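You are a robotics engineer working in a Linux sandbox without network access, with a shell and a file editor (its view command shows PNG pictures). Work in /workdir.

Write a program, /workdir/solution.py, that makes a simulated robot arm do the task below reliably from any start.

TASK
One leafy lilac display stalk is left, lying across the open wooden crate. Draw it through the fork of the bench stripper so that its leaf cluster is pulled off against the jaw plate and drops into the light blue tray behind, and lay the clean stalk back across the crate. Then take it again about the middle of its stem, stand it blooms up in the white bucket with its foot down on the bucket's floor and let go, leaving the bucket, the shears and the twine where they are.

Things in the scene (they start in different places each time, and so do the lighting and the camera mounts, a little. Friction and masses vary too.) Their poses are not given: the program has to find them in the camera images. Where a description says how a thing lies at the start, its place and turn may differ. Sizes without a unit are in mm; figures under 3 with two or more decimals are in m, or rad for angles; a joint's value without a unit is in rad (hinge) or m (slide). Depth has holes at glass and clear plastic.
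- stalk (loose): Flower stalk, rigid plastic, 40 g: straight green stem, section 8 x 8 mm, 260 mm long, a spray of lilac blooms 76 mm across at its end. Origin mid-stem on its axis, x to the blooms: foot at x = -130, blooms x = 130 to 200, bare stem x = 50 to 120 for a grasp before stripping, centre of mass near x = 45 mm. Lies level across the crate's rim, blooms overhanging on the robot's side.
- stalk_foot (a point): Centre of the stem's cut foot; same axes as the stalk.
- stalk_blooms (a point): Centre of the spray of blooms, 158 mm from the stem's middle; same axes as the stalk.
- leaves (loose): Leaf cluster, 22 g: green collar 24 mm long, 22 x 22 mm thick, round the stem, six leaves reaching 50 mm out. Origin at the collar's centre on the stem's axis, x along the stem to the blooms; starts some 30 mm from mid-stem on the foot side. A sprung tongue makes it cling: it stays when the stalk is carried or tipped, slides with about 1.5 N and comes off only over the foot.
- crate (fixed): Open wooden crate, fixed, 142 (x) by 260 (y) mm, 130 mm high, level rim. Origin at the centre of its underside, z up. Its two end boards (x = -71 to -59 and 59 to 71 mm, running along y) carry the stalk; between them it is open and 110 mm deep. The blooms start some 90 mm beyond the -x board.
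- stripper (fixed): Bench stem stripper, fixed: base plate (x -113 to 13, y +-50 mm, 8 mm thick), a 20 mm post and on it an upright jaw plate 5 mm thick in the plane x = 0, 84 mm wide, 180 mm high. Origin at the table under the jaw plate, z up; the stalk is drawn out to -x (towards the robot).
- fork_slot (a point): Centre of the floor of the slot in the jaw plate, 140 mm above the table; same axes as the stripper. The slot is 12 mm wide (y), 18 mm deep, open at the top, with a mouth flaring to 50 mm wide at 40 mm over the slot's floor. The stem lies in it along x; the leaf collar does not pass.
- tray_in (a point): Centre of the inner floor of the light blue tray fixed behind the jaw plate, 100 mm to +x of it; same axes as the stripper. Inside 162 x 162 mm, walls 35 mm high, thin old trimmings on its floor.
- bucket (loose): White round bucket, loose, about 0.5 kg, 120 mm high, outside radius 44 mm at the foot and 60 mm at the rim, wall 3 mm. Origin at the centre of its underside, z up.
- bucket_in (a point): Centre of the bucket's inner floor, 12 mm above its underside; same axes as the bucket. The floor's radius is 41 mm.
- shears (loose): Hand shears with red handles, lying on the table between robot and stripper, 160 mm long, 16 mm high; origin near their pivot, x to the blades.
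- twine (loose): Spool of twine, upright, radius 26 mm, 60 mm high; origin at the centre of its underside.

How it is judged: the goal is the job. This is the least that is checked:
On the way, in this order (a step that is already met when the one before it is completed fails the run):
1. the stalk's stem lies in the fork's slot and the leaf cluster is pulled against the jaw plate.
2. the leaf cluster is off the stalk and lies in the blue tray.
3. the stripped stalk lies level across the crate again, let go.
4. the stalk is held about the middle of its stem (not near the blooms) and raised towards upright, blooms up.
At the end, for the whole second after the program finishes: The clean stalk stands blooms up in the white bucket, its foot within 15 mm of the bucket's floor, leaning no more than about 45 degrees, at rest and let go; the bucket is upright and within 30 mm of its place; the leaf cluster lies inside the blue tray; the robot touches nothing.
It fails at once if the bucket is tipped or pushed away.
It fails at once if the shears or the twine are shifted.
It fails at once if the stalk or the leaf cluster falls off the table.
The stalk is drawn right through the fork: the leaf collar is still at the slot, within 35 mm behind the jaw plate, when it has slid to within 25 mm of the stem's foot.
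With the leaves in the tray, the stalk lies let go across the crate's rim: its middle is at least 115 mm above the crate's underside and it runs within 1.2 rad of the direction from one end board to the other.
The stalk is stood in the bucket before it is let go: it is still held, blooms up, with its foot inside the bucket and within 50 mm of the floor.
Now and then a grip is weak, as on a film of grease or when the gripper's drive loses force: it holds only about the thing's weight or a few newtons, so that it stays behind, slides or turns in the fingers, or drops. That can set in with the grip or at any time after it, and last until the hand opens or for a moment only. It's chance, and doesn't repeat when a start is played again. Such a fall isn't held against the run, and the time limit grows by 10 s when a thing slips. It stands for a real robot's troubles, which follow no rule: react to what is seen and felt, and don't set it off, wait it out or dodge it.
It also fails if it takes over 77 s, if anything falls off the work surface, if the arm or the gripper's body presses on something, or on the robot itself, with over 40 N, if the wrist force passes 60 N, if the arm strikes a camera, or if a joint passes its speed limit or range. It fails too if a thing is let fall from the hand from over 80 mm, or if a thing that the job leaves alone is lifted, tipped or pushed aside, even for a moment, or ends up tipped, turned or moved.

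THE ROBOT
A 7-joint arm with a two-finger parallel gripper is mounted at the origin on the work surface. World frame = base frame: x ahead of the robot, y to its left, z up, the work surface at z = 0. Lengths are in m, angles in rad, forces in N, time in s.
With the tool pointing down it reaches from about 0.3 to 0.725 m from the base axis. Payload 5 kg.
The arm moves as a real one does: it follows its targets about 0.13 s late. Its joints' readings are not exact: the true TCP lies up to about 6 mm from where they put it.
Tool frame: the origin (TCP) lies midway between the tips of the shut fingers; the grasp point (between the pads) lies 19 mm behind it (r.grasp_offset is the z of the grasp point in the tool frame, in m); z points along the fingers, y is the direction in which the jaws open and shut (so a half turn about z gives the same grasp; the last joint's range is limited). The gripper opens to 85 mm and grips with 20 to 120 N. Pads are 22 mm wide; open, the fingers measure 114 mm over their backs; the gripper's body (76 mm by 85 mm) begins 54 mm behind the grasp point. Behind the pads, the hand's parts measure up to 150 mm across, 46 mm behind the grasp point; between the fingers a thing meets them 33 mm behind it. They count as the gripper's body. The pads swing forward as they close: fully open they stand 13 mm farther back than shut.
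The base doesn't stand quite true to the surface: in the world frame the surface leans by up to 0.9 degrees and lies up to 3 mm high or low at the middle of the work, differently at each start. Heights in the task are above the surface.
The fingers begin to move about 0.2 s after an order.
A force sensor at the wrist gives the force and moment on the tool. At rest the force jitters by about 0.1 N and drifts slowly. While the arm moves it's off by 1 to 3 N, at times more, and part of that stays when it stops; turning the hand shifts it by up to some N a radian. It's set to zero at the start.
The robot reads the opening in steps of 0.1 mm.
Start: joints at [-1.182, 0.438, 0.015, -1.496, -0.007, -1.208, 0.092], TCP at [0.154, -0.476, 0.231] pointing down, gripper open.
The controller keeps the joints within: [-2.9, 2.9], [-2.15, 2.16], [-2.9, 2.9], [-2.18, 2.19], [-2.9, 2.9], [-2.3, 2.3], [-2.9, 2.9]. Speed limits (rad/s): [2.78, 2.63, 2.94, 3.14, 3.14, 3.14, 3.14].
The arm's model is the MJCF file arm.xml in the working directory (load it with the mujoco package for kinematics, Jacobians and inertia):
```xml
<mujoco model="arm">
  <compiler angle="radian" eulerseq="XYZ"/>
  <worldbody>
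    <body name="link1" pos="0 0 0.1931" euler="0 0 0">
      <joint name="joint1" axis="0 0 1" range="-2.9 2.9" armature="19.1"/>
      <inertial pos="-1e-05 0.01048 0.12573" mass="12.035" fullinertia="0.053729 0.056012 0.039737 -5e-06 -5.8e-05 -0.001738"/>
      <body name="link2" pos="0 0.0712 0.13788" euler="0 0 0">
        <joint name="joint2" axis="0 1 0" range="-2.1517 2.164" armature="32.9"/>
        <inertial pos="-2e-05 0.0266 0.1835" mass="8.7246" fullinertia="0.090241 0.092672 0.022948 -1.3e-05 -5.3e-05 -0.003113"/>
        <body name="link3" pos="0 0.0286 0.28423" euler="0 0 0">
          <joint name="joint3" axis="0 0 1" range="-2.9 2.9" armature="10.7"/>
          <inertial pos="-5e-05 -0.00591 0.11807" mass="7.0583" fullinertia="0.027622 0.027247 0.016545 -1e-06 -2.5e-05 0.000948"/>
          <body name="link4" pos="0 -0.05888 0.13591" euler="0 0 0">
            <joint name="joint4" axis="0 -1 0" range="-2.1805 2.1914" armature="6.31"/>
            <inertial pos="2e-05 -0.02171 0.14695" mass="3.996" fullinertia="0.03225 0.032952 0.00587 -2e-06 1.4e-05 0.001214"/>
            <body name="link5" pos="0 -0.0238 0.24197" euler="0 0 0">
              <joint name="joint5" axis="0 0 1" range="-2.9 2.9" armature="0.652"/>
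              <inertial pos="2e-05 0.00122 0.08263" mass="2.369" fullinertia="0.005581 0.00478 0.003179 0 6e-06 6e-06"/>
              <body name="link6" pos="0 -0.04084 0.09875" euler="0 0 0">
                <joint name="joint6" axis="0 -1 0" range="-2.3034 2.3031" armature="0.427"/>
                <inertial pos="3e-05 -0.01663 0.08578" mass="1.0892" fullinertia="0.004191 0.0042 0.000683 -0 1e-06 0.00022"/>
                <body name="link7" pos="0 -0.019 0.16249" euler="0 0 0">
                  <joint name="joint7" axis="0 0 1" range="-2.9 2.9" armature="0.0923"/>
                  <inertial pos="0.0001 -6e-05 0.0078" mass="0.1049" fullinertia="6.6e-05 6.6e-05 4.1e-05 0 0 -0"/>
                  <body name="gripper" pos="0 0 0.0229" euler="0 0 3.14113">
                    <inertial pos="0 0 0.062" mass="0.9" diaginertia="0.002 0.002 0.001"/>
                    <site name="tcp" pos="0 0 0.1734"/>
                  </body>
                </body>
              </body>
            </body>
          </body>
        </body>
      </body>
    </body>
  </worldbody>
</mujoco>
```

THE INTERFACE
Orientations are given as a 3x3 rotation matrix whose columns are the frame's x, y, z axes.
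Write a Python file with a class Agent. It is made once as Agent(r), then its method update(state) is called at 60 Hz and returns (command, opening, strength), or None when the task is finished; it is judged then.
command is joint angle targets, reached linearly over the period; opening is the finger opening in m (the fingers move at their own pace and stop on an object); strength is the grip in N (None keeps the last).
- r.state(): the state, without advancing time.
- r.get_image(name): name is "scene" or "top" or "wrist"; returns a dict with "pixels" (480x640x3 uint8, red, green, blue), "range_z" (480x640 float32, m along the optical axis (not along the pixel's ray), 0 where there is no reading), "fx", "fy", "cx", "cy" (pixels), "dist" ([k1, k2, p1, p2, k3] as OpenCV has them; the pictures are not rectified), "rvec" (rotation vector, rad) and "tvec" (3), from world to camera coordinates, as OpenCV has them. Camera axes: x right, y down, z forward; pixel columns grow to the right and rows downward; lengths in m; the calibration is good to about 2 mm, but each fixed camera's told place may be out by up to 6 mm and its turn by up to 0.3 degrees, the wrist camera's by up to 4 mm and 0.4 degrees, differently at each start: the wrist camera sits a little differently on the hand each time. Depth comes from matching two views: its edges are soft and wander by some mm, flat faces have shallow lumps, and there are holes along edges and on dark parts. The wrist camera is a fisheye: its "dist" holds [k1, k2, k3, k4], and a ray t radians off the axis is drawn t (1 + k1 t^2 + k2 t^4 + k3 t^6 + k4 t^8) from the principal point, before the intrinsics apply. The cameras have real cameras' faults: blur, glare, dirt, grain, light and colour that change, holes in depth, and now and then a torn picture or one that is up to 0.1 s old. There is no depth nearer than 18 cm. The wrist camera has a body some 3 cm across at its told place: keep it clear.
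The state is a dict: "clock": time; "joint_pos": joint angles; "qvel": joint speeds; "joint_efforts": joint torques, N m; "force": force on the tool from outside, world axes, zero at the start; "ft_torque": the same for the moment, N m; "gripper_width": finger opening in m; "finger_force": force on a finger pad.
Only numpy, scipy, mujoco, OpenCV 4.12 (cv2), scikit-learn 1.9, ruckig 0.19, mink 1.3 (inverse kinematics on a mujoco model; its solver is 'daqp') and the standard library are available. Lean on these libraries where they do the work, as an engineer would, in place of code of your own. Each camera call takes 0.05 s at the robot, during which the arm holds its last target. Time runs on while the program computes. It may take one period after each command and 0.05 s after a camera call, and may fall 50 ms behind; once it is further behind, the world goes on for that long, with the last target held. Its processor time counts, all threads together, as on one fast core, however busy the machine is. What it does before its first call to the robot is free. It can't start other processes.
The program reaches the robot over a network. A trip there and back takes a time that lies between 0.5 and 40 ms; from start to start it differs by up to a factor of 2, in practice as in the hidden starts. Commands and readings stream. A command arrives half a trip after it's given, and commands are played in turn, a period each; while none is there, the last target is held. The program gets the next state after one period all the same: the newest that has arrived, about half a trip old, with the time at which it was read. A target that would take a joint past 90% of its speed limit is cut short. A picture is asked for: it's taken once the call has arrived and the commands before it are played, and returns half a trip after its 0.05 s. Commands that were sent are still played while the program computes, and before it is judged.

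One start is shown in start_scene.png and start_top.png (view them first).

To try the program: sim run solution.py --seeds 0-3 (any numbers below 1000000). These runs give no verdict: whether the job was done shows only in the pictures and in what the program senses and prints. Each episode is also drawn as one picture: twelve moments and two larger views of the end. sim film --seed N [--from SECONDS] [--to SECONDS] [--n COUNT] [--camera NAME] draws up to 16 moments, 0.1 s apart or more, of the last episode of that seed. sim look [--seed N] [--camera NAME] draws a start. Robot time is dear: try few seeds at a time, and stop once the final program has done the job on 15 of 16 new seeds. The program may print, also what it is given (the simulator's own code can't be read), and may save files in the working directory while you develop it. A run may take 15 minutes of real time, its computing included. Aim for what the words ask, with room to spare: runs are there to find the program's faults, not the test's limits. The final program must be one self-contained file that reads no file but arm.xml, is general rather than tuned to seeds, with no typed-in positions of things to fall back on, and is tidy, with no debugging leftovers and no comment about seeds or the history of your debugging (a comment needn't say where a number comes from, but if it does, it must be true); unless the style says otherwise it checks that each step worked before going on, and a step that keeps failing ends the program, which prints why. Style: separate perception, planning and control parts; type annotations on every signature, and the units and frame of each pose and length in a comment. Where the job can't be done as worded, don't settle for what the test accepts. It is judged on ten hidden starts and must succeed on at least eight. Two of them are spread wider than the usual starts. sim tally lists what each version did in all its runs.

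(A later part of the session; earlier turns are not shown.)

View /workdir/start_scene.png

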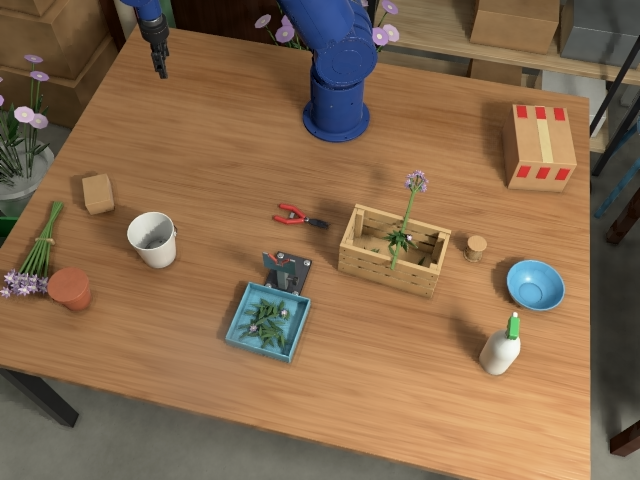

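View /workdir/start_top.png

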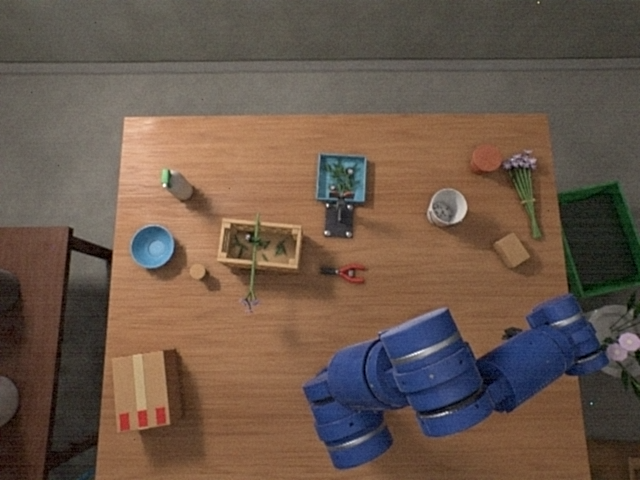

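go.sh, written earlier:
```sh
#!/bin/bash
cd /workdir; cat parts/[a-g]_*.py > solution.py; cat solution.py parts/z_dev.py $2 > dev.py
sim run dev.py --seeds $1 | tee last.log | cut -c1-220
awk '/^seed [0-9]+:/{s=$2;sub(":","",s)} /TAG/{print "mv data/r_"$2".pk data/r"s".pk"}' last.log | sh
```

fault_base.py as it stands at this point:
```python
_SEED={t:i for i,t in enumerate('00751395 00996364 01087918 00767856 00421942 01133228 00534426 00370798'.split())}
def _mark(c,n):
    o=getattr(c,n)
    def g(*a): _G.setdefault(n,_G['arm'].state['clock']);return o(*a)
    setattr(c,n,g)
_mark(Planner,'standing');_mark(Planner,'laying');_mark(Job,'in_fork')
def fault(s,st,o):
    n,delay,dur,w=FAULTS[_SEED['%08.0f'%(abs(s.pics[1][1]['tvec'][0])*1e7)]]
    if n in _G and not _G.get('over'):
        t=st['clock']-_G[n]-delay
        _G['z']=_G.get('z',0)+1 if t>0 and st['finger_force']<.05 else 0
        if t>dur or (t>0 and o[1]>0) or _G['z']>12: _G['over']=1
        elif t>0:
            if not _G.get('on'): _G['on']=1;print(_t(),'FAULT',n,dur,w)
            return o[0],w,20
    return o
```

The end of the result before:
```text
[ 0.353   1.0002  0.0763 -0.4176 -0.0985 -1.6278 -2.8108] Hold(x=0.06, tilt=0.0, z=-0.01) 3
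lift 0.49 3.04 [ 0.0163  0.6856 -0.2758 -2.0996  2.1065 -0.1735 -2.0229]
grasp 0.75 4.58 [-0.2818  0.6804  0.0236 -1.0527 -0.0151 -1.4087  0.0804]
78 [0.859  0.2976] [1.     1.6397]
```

```bash
cd /workdir; sed -i "s/^    if n in _G and not/    if s.job.raised: _G.setdefault('raised',st['clock'])\n&/" fault_base.py; (cat fault_base.py; echo "FAULTS={1:('raised',1.0,1.0,.03)}") > fault.py; ./go.sh 1 fault.py; cat parts/f_plan.py; awk 'length>100' solution.py
```

```text
seed 1: ran (54.74 s, 1.14 s of it while the program computed)
  peaks (forces smoothed over 0.04 s; joint_speed as a share of its limit): {'wrist_N': 3.88, 'joint_speed': 0.57}
  printed:
    4.4 find_stalk [0.5097 0.2986 0.1393] [-0.9629 -0.2696  0.012 ]
    19.1 leaves_in_tray True 39 [0.1388 0.0026 0.0236]
    25.0 find_stalk [0.5839 0.3067 0.1377] [-0.9506 -0.3104  0.0039]
    33.7 FAULT raised 1.0 0.03
    34.6 s, standing the stalk in the bucket: the stalk slipped out of the fingers; trying again
    37.3 find_stalk [ 0.6103 -0.2312  0.122 ] [0.4633 0.4528 0.7618]
    37.3 stalk_in_bucket lean 41 foot 44
    38.6 find_stalk [ 0.6099 -0.2308  0.1206] [0.4672 0.4504 0.7608]
    38.6 stalk_in_bucket lean 41 foot 45
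    50.2 touch None 3.6
    53.1 bucket moved [-0.3 -0.6]
    53.3 stalk_in_bucket lean 40 foot 43
    Done: the clean stalk stands in the bucket
    TAG 00996364
seed 1 drawn, picture: /workdir/pics/film_53_1.png
1 run
CARRY_HEIGHT = 0.25  # m, world, of the TCP


def hand_spheres(opening: float) -> Array:
    """Spheres (x, y, z, radius; m, tool frame) that fill the hand as it closes from an opening."""
    half = opening / 2
    pads = [(x, s * y, z, 0.003) for x in (-0.009, 0, 0.009) for s in (-1, 1)
            for y in (0.007, half + 0.003, half + 0.011) for z in (-0.002, -0.013, -0.024, -0.035)]
    links = [(0, s * y, z, r) for s in (-1, 1) for y, z, r in (
        (half + 0.014, -0.048, 0.014), (0.035, -0.075, 0.02), (0.056, -0.078, 0.02))]
    body = [(x, y, -0.088, 0.015) for x in (-0.023, 0.023) for y in (-0.027, 0, 0.027)]
    wrist = [(0, 0, -z, r) for z, r in ((0.12, 0.045), (0.16, 0.045), (0.21, 0.055), (0.27, 0.06),
                                        (0.35, 0.08))]
    camera = [(0.068, 0.010, -0.144, 0.025)]
    return np.array(pads + links + body + wrist + camera)


def stalk_spheres(hold: Hold, leafy: bool) -> Array:
    """Spheres (x, y, z, radius; m, tool frame) round the held stalk."""
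    parts = [(x, 0.008) for x in np.linspace(FOOT_X, STEM_END_X, 14)] + [(BLOOMS_X, 0.042)]
    parts += [(x, LEAF_RADIUS) for x in (-0.03, -0.07, -0.11) if leafy]
    x, radius = np.transpose(parts)
    return np.c_[hold.stalk(np.eye(4)).at(x), radius]


def clearance(scene: Scene, poses: Sequence[Array], spheres: Array,
              others: Optional[cKDTree] = None) -> float:
    """Least gap (m) between tool spheres at world poses and the scene.

    others holds world points that stand in for the scene's clutter, if given.
    """
    centres = np.array([from_frame(pose, spheres[:, :3]) for pose in poses])
    gaps = [scene_distance(scene, centres), scene.table.height(centres),
            (others or scene.clutter).query(centres, distance_upper_bound=0.12)[0]]
    return float((np.min(gaps, axis=0) - spheres[:, 3]).min())


def pointing_down(position: Array, ahead: Array) -> Array:
    """World pose of a downward tool at a position (m), its camera side along a direction."""
    x = unit(np.r_[ahead[:2], 0.0])
    return make_pose(np.c_[x, np.cross(-UP, x), -UP], position)


def at_height(pose: Array, z: float) -> Array:
    """The world pose moved straight up or down to z (m, world)."""
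    return shifted(pose, (z - pose[2, 3]) * UP)


def backed_off(pose: Array, distance: float) -> Array:
    """The TCP's world pose drawn back (m) along its fingers."""
    return shifted(pose, -distance * pose[:3, 2])


class Planner:
    """Chooses grasps, placements and routes that the arm can reach without touching anything."""
    APPROACH = 0.05  # m, the last straight stretch to a grasp
    LEAN = np.radians(10)  # rad: the stalk is stood leaning away from the hand, just off the rim
    FOOT_OFFSET = 0.030  # m from the bucket's axis, to the side it leans to

    def __init__(self, kinematics: Kinematics, scene: Scene) -> None:
        self.kinematics, self.scene = kinematics, scene

    def legs(self, joints: Array, stops: Sequence[Array]) -> Optional[list[Array]]:
        """Joint paths (rad) from the given angles through world poses; None if out of reach."""
        paths = []
        for stop in stops:
            try:
                poses = straight(self.kinematics.forward(joints), stop)
                paths.append(self.kinematics.follow(joints, poses))
            except Unreachable:
                return None
            joints = paths[-1][-1]
        return paths

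    def lifted(self, joints: Array, rise: float) -> Array:
        """World pose of the TCP raised (m) as steeply as the arm's reach allows."""
        start = self.kinematics.forward(joints)
        for inwards in (0.0, 0.03, -0.03, 0.06, 0.09, 0.12):
            goal = shifted(start, rise * UP - inwards * unit(start[:3, 3] * (1, 1, 0)))
            if self.legs(joints, [goal]):
                return goal
        raise Unreachable("the arm cannot lift the stalk from here")

    def detour(self, joints: Array, goal: Array) -> list[Array]:
        """World poses that unwind the wrist and lead to a high place at mid reach near the goal."""
        start = self.kinematics.forward(joints)
        outwards = unit((start[:3, 3] + goal[:3, 3]) * (1, 1, 0))
        easy = pointing_down(0.52 * outwards + 0.37 * UP, outwards)
        if abs(joints[6]) < 1.8:
            return [easy]
        half_unwound = self.kinematics.forward(np.r_[joints[:6], joints[6] / 2])
        place = 0.52 * unit(start[:3, 3] * (1, 1, 0)) + 0.37 * UP
        return [make_pose(half_unwound[:3, :3], place), easy]

    def route(self, joints: Array, goal: Array, spheres: Array,
              then: Sequence[Array] = ()) -> Optional[list[Array]]:
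        """World poses to stop at on a clear way to the goal, from which `then` can be reached."""
        start = self.kinematics.forward(joints)
        margin = min(0.02, clearance(self.scene, [start, goal], spheres) - 0.003)
        top = max(start[2, 3], goal[2, 3])
        options = [[goal], [at_height(goal if goal[2, 3] < top else start, top), goal]]
        options += [[at_height(start, z), at_height(goal, z), goal] for z in (0.3, 0.4) if z > top]
        detour = self.detour(joints, goal)
        options += [[*detour, goal], [at_height(start, detour[0][2, 3]), *detour, goal]]
        for stops in options:
            poses = [p for a, b in zip([start] + stops, stops) for p in straight(a, b)]
            if (clearance(self.scene, poses, spheres) > margin
                    and self.legs(joints, [*stops, *then])):
                return stops
        return None

    @staticmethod
    def search_places(hand: Array) -> list[Stalk]:
        """Where to look for a lost stalk: under the hand (m, world), then ever farther off."""
        bearing, reach = np.arctan2(hand[1], hand[0]), np.clip(np.hypot(*hand[:2]), 0.45, 0.6)
        places = [(reach, bearing)]
        places += [(r, a) for r in (0.42, 0.68) for a in np.radians([-50, -17, 17, 50])]
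        guesses = [Stalk(np.array([r * np.cos(a), r * np.sin(a), 0.2]),
                         -np.array([np.cos(a), np.sin(a), 0.0])) for r, a in places]
        return sorted(guesses, key=lambda guess: np.linalg.norm(guess.middle - guesses[0].middle))

    def viewing(self, joints: Array, stalk: Stalk) -> Optional[list[Array]]:
        """The way to a pose from which the wrist camera has depth on all of the stalk."""
        middle = stalk.at((FOOT_X + TIP_X) / 2)
        ends = self.scene.table.height(stalk.at(np.array([FOOT_X, TIP_X])))
        height = 0.115 + max(*ends, CRATE_HEIGHT)
        above = self.scene.table.pose(*middle[:2])[:3, 3] + height * UP
        for ahead, back in ((-stalk.axis, 0.07), (middle, 0.14), (middle, 0.07)):
            goal = pointing_down(above - back * unit(ahead * (1, 1, 0)), ahead)
            stops = self.route(joints, goal, hand_spheres(FULL_OPENING))
            if stops:
                return stops
        return None

    def grasp(self, joints: Array, seen: Sighting,
              holds: Sequence[Hold]) -> Optional[tuple[Hold, list[Array]]]:
        """The first of the holds that has room round the stalk, and the way to it."""
        stalk, points = seen.stalk, seen.points
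        x, y, z = to_frame(stalk.pose(), points).T
        stem = (np.abs(x) < STEM_END_X) & (np.abs(y) < 0.008) & (z < 0.011)  # and its depth smear
        others = cKDTree(points[~stem])
        spheres = hand_spheres(PART_OPENING)
        demands = ((0.007, -0.015, 0.03, [0]), (0.007, -0.010, 0.0, [0, 25, -25]),
                   (0.005, -0.007, -0.01, [0, 25, -25, 50, -50]))
        for margin, z, joint_room, rolls in demands:  # m, m (tool frame), rad, degrees
            for roll in np.radians(rolls):
                for hold in (replace(h, z=z) for h in holds):
                    tcp = hold.tcp_for(stalk.pose(roll))
                    way_in = [backed_off(tcp, d) for d in np.linspace(0, self.APPROACH, 3)]
                    if clearance(self.scene, way_in, spheres, others) > margin:
                        stops = self.route(joints, way_in[-1], spheres, [tcp])
                        if stops and np.all(np.abs(self.legs(joints, stops + [tcp])[-1])
                                            < Kinematics.LIMITS - joint_room):
                            return hold, stops + [tcp]
        return None

    def laying(self, joints: Array, hold: Hold, leafy: bool) -> tuple[list[Array], Array]:
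        """The way to above the crate, and the TCP's world pose with the stem on the rim.

        If the arm cannot bring a stalk that has turned in the fingers level, the rim does the rest.
        """
        crate, hand = self.scene.crate, hand_spheres(PART_OPENING)
        load = stalk_spheres(hold, leafy)
        middles = (0.033, 0.04, 0.025, 0.047, 0.018, 0.01, 0.003)  # m, crate x of mid-stem
        if leafy:  # the leaves go between the boards
            middles = (-0.027, -0.02, -0.033, -0.01, 0.0, 0.01, 0.02)
        tilt = np.clip(hold.tilt, np.radians(-25), np.radians(35))
        near_side = -0.07 * np.sign(crate[:2, 1] @ crate[:2, 3])  # m, crate y
        for share in (1.0, 0.7, 0.4, 0.0):
            for side, middle in product((0.0, near_side), middles):
                stalk = Stalk(from_frame(crate, (middle, side, CRATE_HEIGHT + STEM_RADIUS)),
                              -crate[:3, 0])
                tcp = replace(hold, tilt=share * tilt).tcp_for(stalk.pose())
                if clearance(self.scene, [tcp], hand) < 0.008:
                    continue
                lowest = (from_frame(tcp, load[:, :3])[:, 2] - load[:, 3]).min()
                least = tcp[2, 3] + stalk.middle[2] - lowest + 0.02
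                for z in (max(least, CARRY_HEIGHT), least):
                    stops = self.route(joints, at_height(tcp, z), np.r_[hand, load], [tcp])
                    if stops:
                        return stops, tcp
        raise Unreachable("there is no way to lay the stalk on the crate")

    def standing_pose(self, hold: Hold, heading: float, offset: float, rise: float) -> Array:
        """World pose of the TCP with the stalk leaning towards a heading (rad, world).

        Its foot is offset (m) that way from the bucket's axis, and rise (m) above the floor.
        """
        bucket = self.scene.bucket
        out = np.array([np.cos(heading), np.sin(heading), 0.0])
        axis = unit(np.cos(self.LEAN) * bucket[:3, 2] + np.sin(self.LEAN) * out)
        foot = from_frame(bucket, (0, 0, BUCKET_FLOOR + rise)) + offset * out
        return hold.tcp_for(Stalk(foot - FOOT_X * axis, axis).pose())

    def standing(self, joints: Array, hold: Hold) -> tuple[list[Array], float]:
        """The easiest way to hold the stalk upright over the bucket, and its heading (rad)."""
        hand = hand_spheres(PART_OPENING)
        options = []
        for heading in np.radians(range(0, 360, 20)):
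            above = self.standing_pose(hold, heading, 0.0, BUCKET_HEIGHT + 0.075)
            down = self.standing_pose(hold, heading, self.FOOT_OFFSET, 0.0)
            rest = [down, backed_off(down, 0.07)]
            if clearance(self.scene, rest, hand) < 0.005:
                continue
            paths = (self.legs(joints, [above, *rest])
                     or self.legs(joints, [*self.detour(joints, above), above, *rest]))
            if paths:
                path = np.vstack(paths)
                travel = np.abs(np.diff(path, axis=0)).sum(0).max()
                strain = np.maximum(np.abs(path) - Kinematics.LIMITS + 0.3, 0).max()
                options.append((travel + 5 * strain, heading, above, rest))
        for _, heading, above, rest in sorted(options, key=lambda option: option[0]):
            stops = self.route(joints, above, np.r_[hand, stalk_spheres(hold, False)], rest)
            if stops:
                return stops, heading
        raise Unreachable("there is no way to stand the stalk in the bucket")
```

```bash
cd /workdir; cat parts/[a-g]_*.py > solution.py; python3 - <<'E'
import ast,re
src=open('solution.py').read();t=ast.parse(src)
for n in ast.walk(t):
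    if isinstance(n,ast.FunctionDef):
        if n.returns is None or any(a.annotation is None and a.arg!='self' for a in n.args.args): print('unannotated',n.name)
        if len(re.findall(r'\b'+n.name+r'\b',src))<2: print('unused',n.name)
for w in set(re.findall(r'\b[A-Z][A-Z_]{3,}\b',src)):
    if len(re.findall(r'\b'+w+r'\b',src))<2: print('unused',w)
E
sed -i 's/(BLOOMS_X, 0.042)/(BLOOMS_X, BLOOMS_RADIUS)/; s/^    parts = \[(x, 0.008) for x in np.linspace(FOOT_X, STEM_END_X, 14)\] + /    parts = [(x, 0.008) for x in np.linspace(FOOT_X, STEM_END_X, 14)]\n    parts += /' parts/f_plan.py; cat parts/[a-g]_*.py > solution.py; sim run solution.py --seeds 100-107
```

```text
unused BORDER_CONSTANT
unused INTER_LINEAR
unused BLOOMS_RADIUS
seed 100: ran (45.19 s, 0.7 s of it while the program computed)
  peaks (forces smoothed over 0.04 s; joint_speed as a share of its limit): {'wrist_N': 8.38, 'joint_speed': 0.43}
  printed:
    Done: the clean stalk stands in the bucket
seed 101: ran (43.48 s, 0.65 s of it while the program computed)
  peaks (forces smoothed over 0.04 s; joint_speed as a share of its limit): {'wrist_N': 9.88, 'joint_speed': 0.39}
  printed:
    Done: the clean stalk stands in the bucket
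seed 102: ran (44.3 s, 0.7 s of it while the program computed)
  peaks (forces smoothed over 0.04 s; joint_speed as a share of its limit): {'wrist_N': 6.19, 'joint_speed': 0.41}
  printed:
    Done: the clean stalk stands in the bucket
seed 103: ran (42.12 s, 0.72 s of it while the program computed)
  peaks (forces smoothed over 0.04 s; joint_speed as a share of its limit): {'wrist_N': 8.08, 'joint_speed': 0.42}
  printed:
    Done: the clean stalk stands in the bucket
seed 104: ran (43.61 s, 0.79 s of it while the program computed)
  peaks (forces smoothed over 0.04 s; joint_speed as a share of its limit): {'wrist_N': 5.53, 'joint_speed': 0.43}
  printed:
    Done: the clean stalk stands in the bucket
seed 105: ran (43.65 s, 0.73 s of it while the program computed)
  peaks (forces smoothed over 0.04 s; joint_speed as a share of its limit): {'wrist_N': 4.88, 'joint_speed': 0.41}
  printed:
    Done: the clean stalk stands in the bucket
seed 106: ran (43.18 s, 0.88 s of it while the program computed)
  peaks (forces smoothed over 0.04 s; joint_speed as a share of its limit): {'wrist_N': 2.13, 'joint_speed': 0.41}
  printed:
    Done: the clean stalk stands in the bucket
seed 107: ran (50.73 s, 0.85 s of it while the program computed)
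  peaks (forces smoothed over 0.04 s; joint_speed as a share of its limit): {'wrist_N': 7.4, 'joint_speed': 0.49}
  printed:
    8.0 s, stripping the stalk: the stalk slipped out of the fingers; trying again
    Done: the clean stalk stands in the bucket
seed 100 drawn, picture: /workdir/pics/film_61_100.png
seed 101 drawn, picture: /workdir/pics/film_61_101.png
seed 102 drawn, picture: /workdir/pics/film_61_102.png
seed 103 drawn, picture: /workdir/pics/film_61_103.png
seed 104 drawn, picture: /workdir/pics/film_61_104.png
seed 105 drawn, picture: /workdir/pics/film_61_105.png
seed 106 drawn, picture: /workdir/pics/film_61_106.png
seed 107 drawn, picture: /workdir/pics/film_61_107.png
8 run
```

```bash
cd /workdir; sim run solution.py --seeds 108-115 | grep -v drawn; python3 - <<'E'
import cv2,glob,numpy as np
for k in (0,1):
    r=[]
    for s in range(100+8*k,108+8*k):
        a=cv2.imread(glob.glob(f'pics/film_*_{s}.png')[0])
        r.append(np.hstack([np.vstack([a[:225,:300],a[450:675,900:]]),a[675:,600:]]))
    cv2.imwrite(f'm{k}.png',np.vstack([np.hstack(r[i:i+2]) for i in range(0,8,2)]))
E
```

View /workdir/m0.png

View /workdir/m1.png

```text
seed 108: ran (42.05 s, 0.79 s of it while the program computed)
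  peaks (forces smoothed over 0.04 s; joint_speed as a share of its limit): {'wrist_N': 1.93, 'joint_speed': 0.41}
  printed:
    Done: the clean stalk stands in the bucket
seed 109: ran (42.81 s, 0.69 s of it while the program computed)
  peaks (forces smoothed over 0.04 s; joint_speed as a share of its limit): {'wrist_N': 5.26, 'joint_speed': 0.39}
  printed:
    Done: the clean stalk stands in the bucket
seed 110: ran (43.62 s, 0.69 s of it while the program computed)
  peaks (forces smoothed over 0.04 s; joint_speed as a share of its limit): {'wrist_N': 5.47, 'joint_speed': 0.42}
  printed:
    Done: the clean stalk stands in the bucket
seed 111: ran (48.91 s, 0.8 s of it while the program computed)
  peaks (forces smoothed over 0.04 s; joint_speed as a share of its limit): {'wrist_N': 15.07, 'joint_speed': 0.4}
  printed:
    7.8 s, stripping the stalk: the stalk slipped out of the fingers; trying again
    Done: the clean stalk stands in the bucket
seed 112: ran (43.22 s, 0.62 s of it while the program computed)
  peaks (forces smoothed over 0.04 s; joint_speed as a share of its limit): {'wrist_N': 5.04, 'joint_speed': 0.47}
  printed:
    Done: the clean stalk stands in the bucket
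seed 113: ran (44.98 s, 0.71 s of it while the program computed)
  peaks (forces smoothed over 0.04 s; joint_speed as a share of its limit): {'wrist_N': 7.17, 'joint_speed': 0.43}
  printed:
    Done: the clean stalk stands in the bucket
seed 114: ran (42.73 s, 0.7 s of it while the program computed)
  peaks (forces smoothed over 0.04 s; joint_speed as a share of its limit): {'wrist_N': 5.72, 'joint_speed': 0.39}
  printed:
    Done: the clean stalk stands in the bucket
seed 115: ran (42.48 s, 0.75 s of it while the program computed)
  peaks (forces smoothed over 0.04 s; joint_speed as a share of its limit): {'wrist_N': 5.95, 'joint_speed': 0.4}
  printed:
    Done: the clean stalk stands in the bucket
8 run
```

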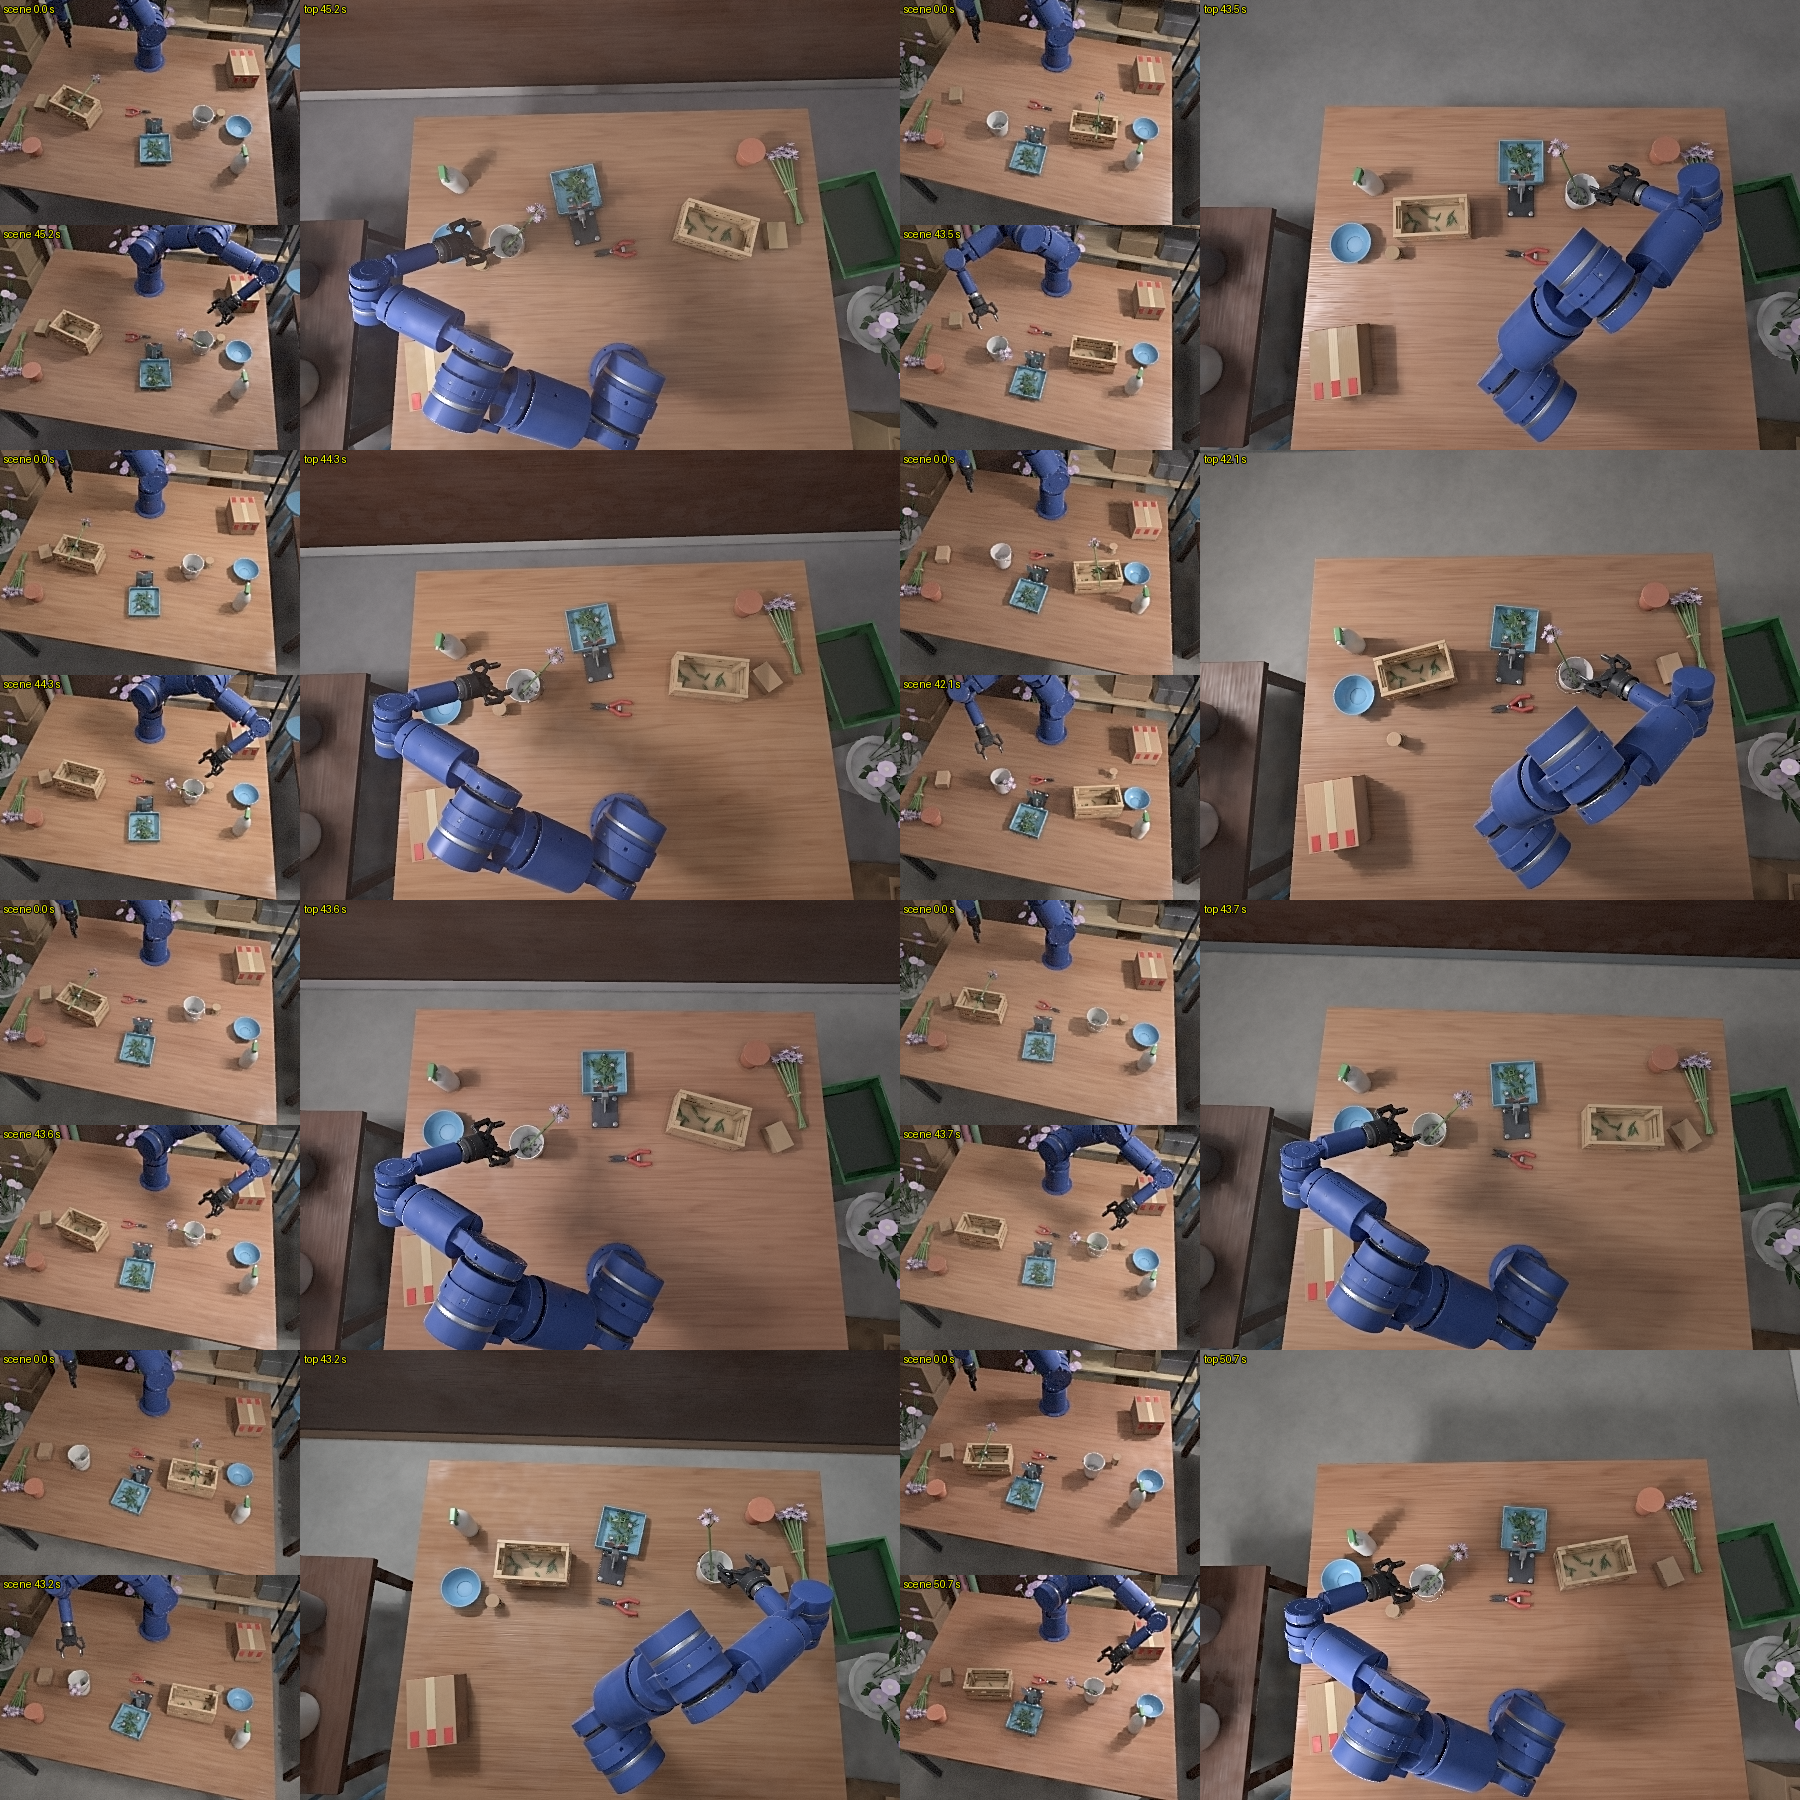

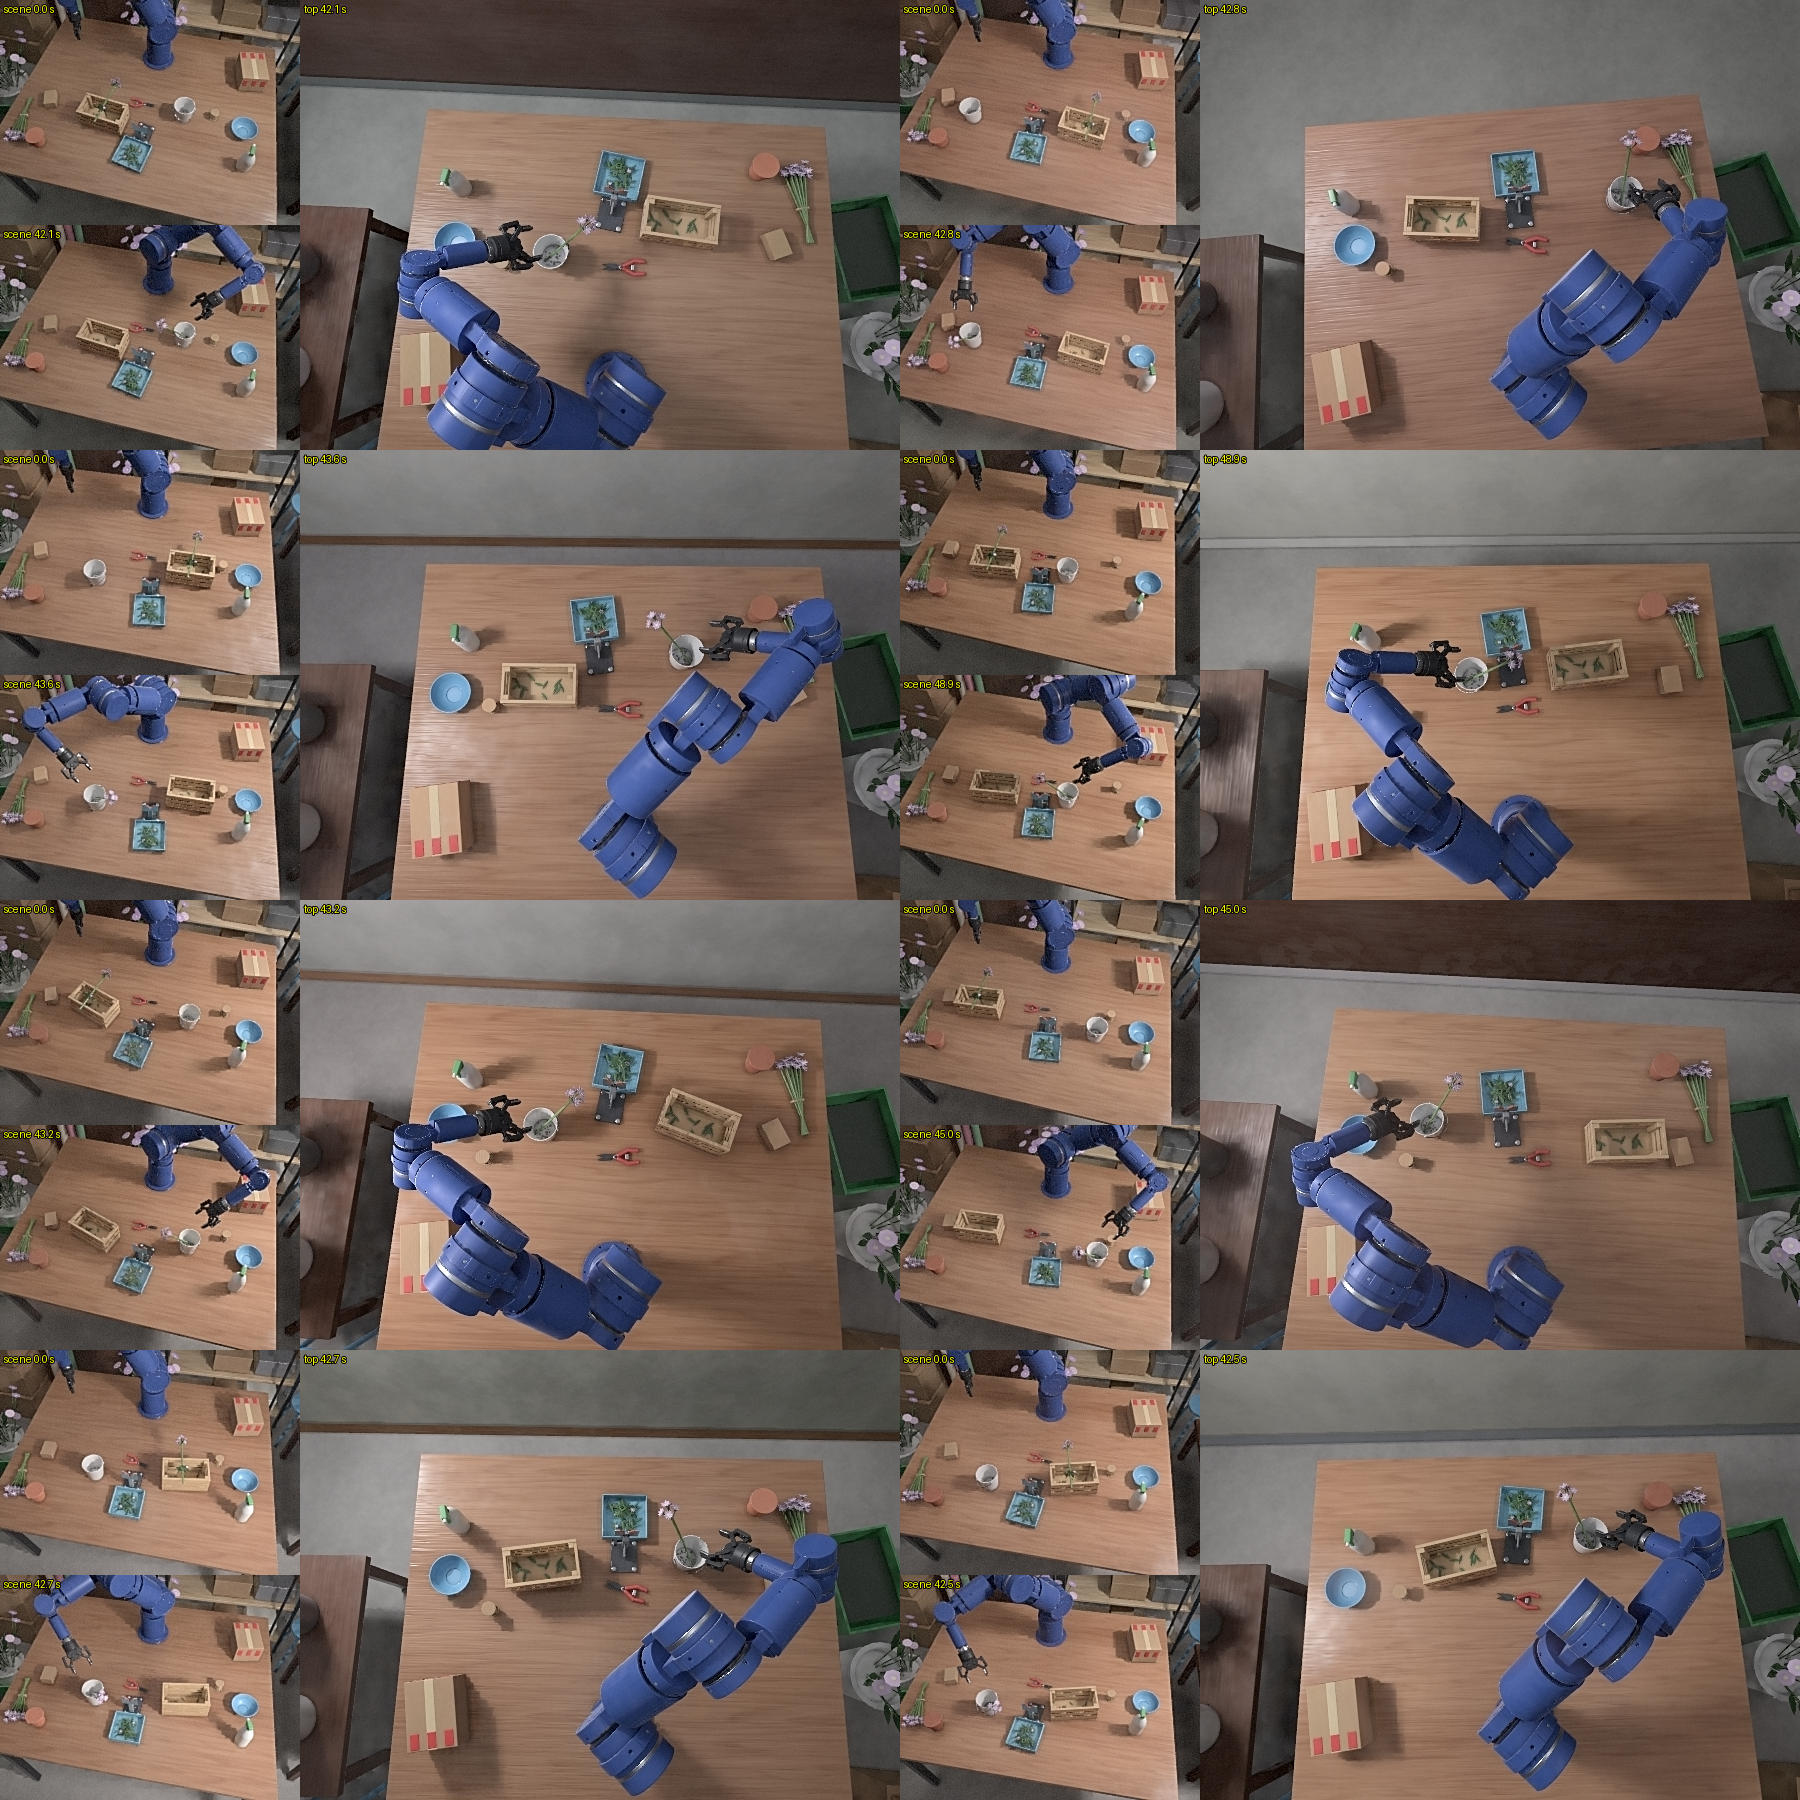

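```bash
cd /workdir; mkdir -p dev; mv parts data a.py a2.py b.py cap.py dev.py f.py fault*.py go.sh j.py last.log lib.py m*.png p.png p2.png pk.py st.py sub.py u.py v.py v2.py dev/; rm -rf __pycache__; grep -niE "seed|pickle|debug|open\(" solution.py; grep -n "print(" solution.py; wc -l solution.py; ls; sim tally | tail -4
```

```text
1078:                    print(f"{self.arm.state['clock']:.1f} s, {name}: {setback}; trying again")
1079:        print("Done: the clean stalk stands in the bucket")
1366:            print(f"Stopped: {failure}")
1368 solution.py
arm.xml
dev
pics
solution.py
start_scene.png
start_top.png
version 13, dev.py: 1 runs, on seeds 16; peak wrist force 24 N, highest fall 82 mm, largest shift of a thing to be left alone 0 mm
version 14, dev.py: 1 runs, on seeds 2; peak wrist force 2 N, highest fall 90 mm, largest shift of a thing to be left alone 0 mm
version 15, dev.py: 1 runs, on seeds 1; peak wrist force 4 N, highest fall 93 mm, largest shift of a thing to be left alone 2 mm
version 16, solution.py as it stands: 16 runs, on seeds 100-115; peak wrist force 15 N, highest fall 88 mm, largest shift of a thing to be left alone 1 mm
```

```bash
cd /workdir; sim tally; sim film --seed 115 --from 16.3 --to 17.8 --n 16 --camera wrist; cp pics/$(ls -t pics | head -1) dev/p.png
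```

View /workdir/dev/p.png

```text
versions 1-4: 17 runs
version 5, dev.py: 2 runs, on seeds 2-3; peak wrist force 16 N, highest fall 84 mm, largest shift of a thing to be left alone 0 mm
version 6, dev.py: 4 runs, on seeds 0-3; peak wrist force 19 N, highest fall 86 mm, largest shift of a thing to be left alone 0 mm
version 7, dev.py: 4 runs, on seeds 0-3; peak wrist force 15 N, highest fall 143 mm, largest shift of a thing to be left alone 0 mm
version 8, dev.py: 4 runs, on seeds 4-7; peak wrist force 45 N, highest fall 85 mm, largest shift of a thing to be left alone 2 mm
version 9, dev.py: 4 runs, on seeds 0-3; peak wrist force 18 N, highest fall 154 mm, largest shift of a thing to be left alone 1 mm
version 10, dev.py: 4 runs, on seeds 0,4-6; peak wrist force 41 N, highest fall 134 mm, largest shift of a thing to be left alone 0 mm
version 11, dev.py: 3 runs, on seeds 4-6; peak wrist force 56 N, highest fall 565 mm, largest shift of a thing to be left alone 26 mm
version 12, dev.py: 8 runs, on seeds 10-17; peak wrist force 32 N, highest fall 86 mm, largest shift of a thing to be left alone 0 mm
version 13, dev.py: 1 runs, on seeds 16; peak wrist force 24 N, highest fall 82 mm, largest shift of a thing to be left alone 0 mm
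version 14, dev.py: 1 runs, on seeds 2; peak wrist force 2 N, highest fall 90 mm, largest shift of a thing to be left alone 0 mm
version 15, dev.py: 1 runs, on seeds 1; peak wrist force 4 N, highest fall 93 mm, largest shift of a thing to be left alone 2 mm
version 16, solution.py as it stands: 16 runs, on seeds 100-115; peak wrist force 15 N, highest fall 88 mm, largest shift of a thing to be left alone 1 mm
picture: /workdir/pics/part_9_115.png
```

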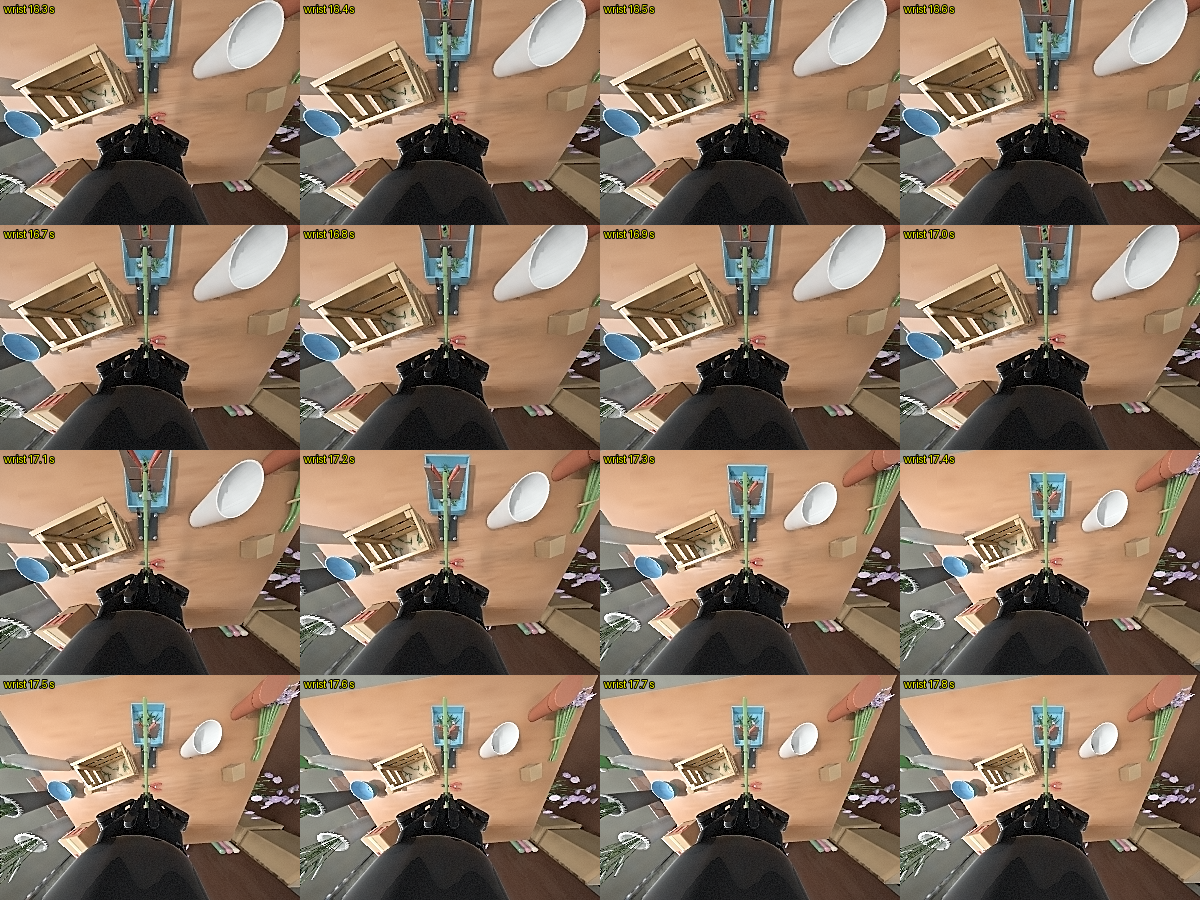

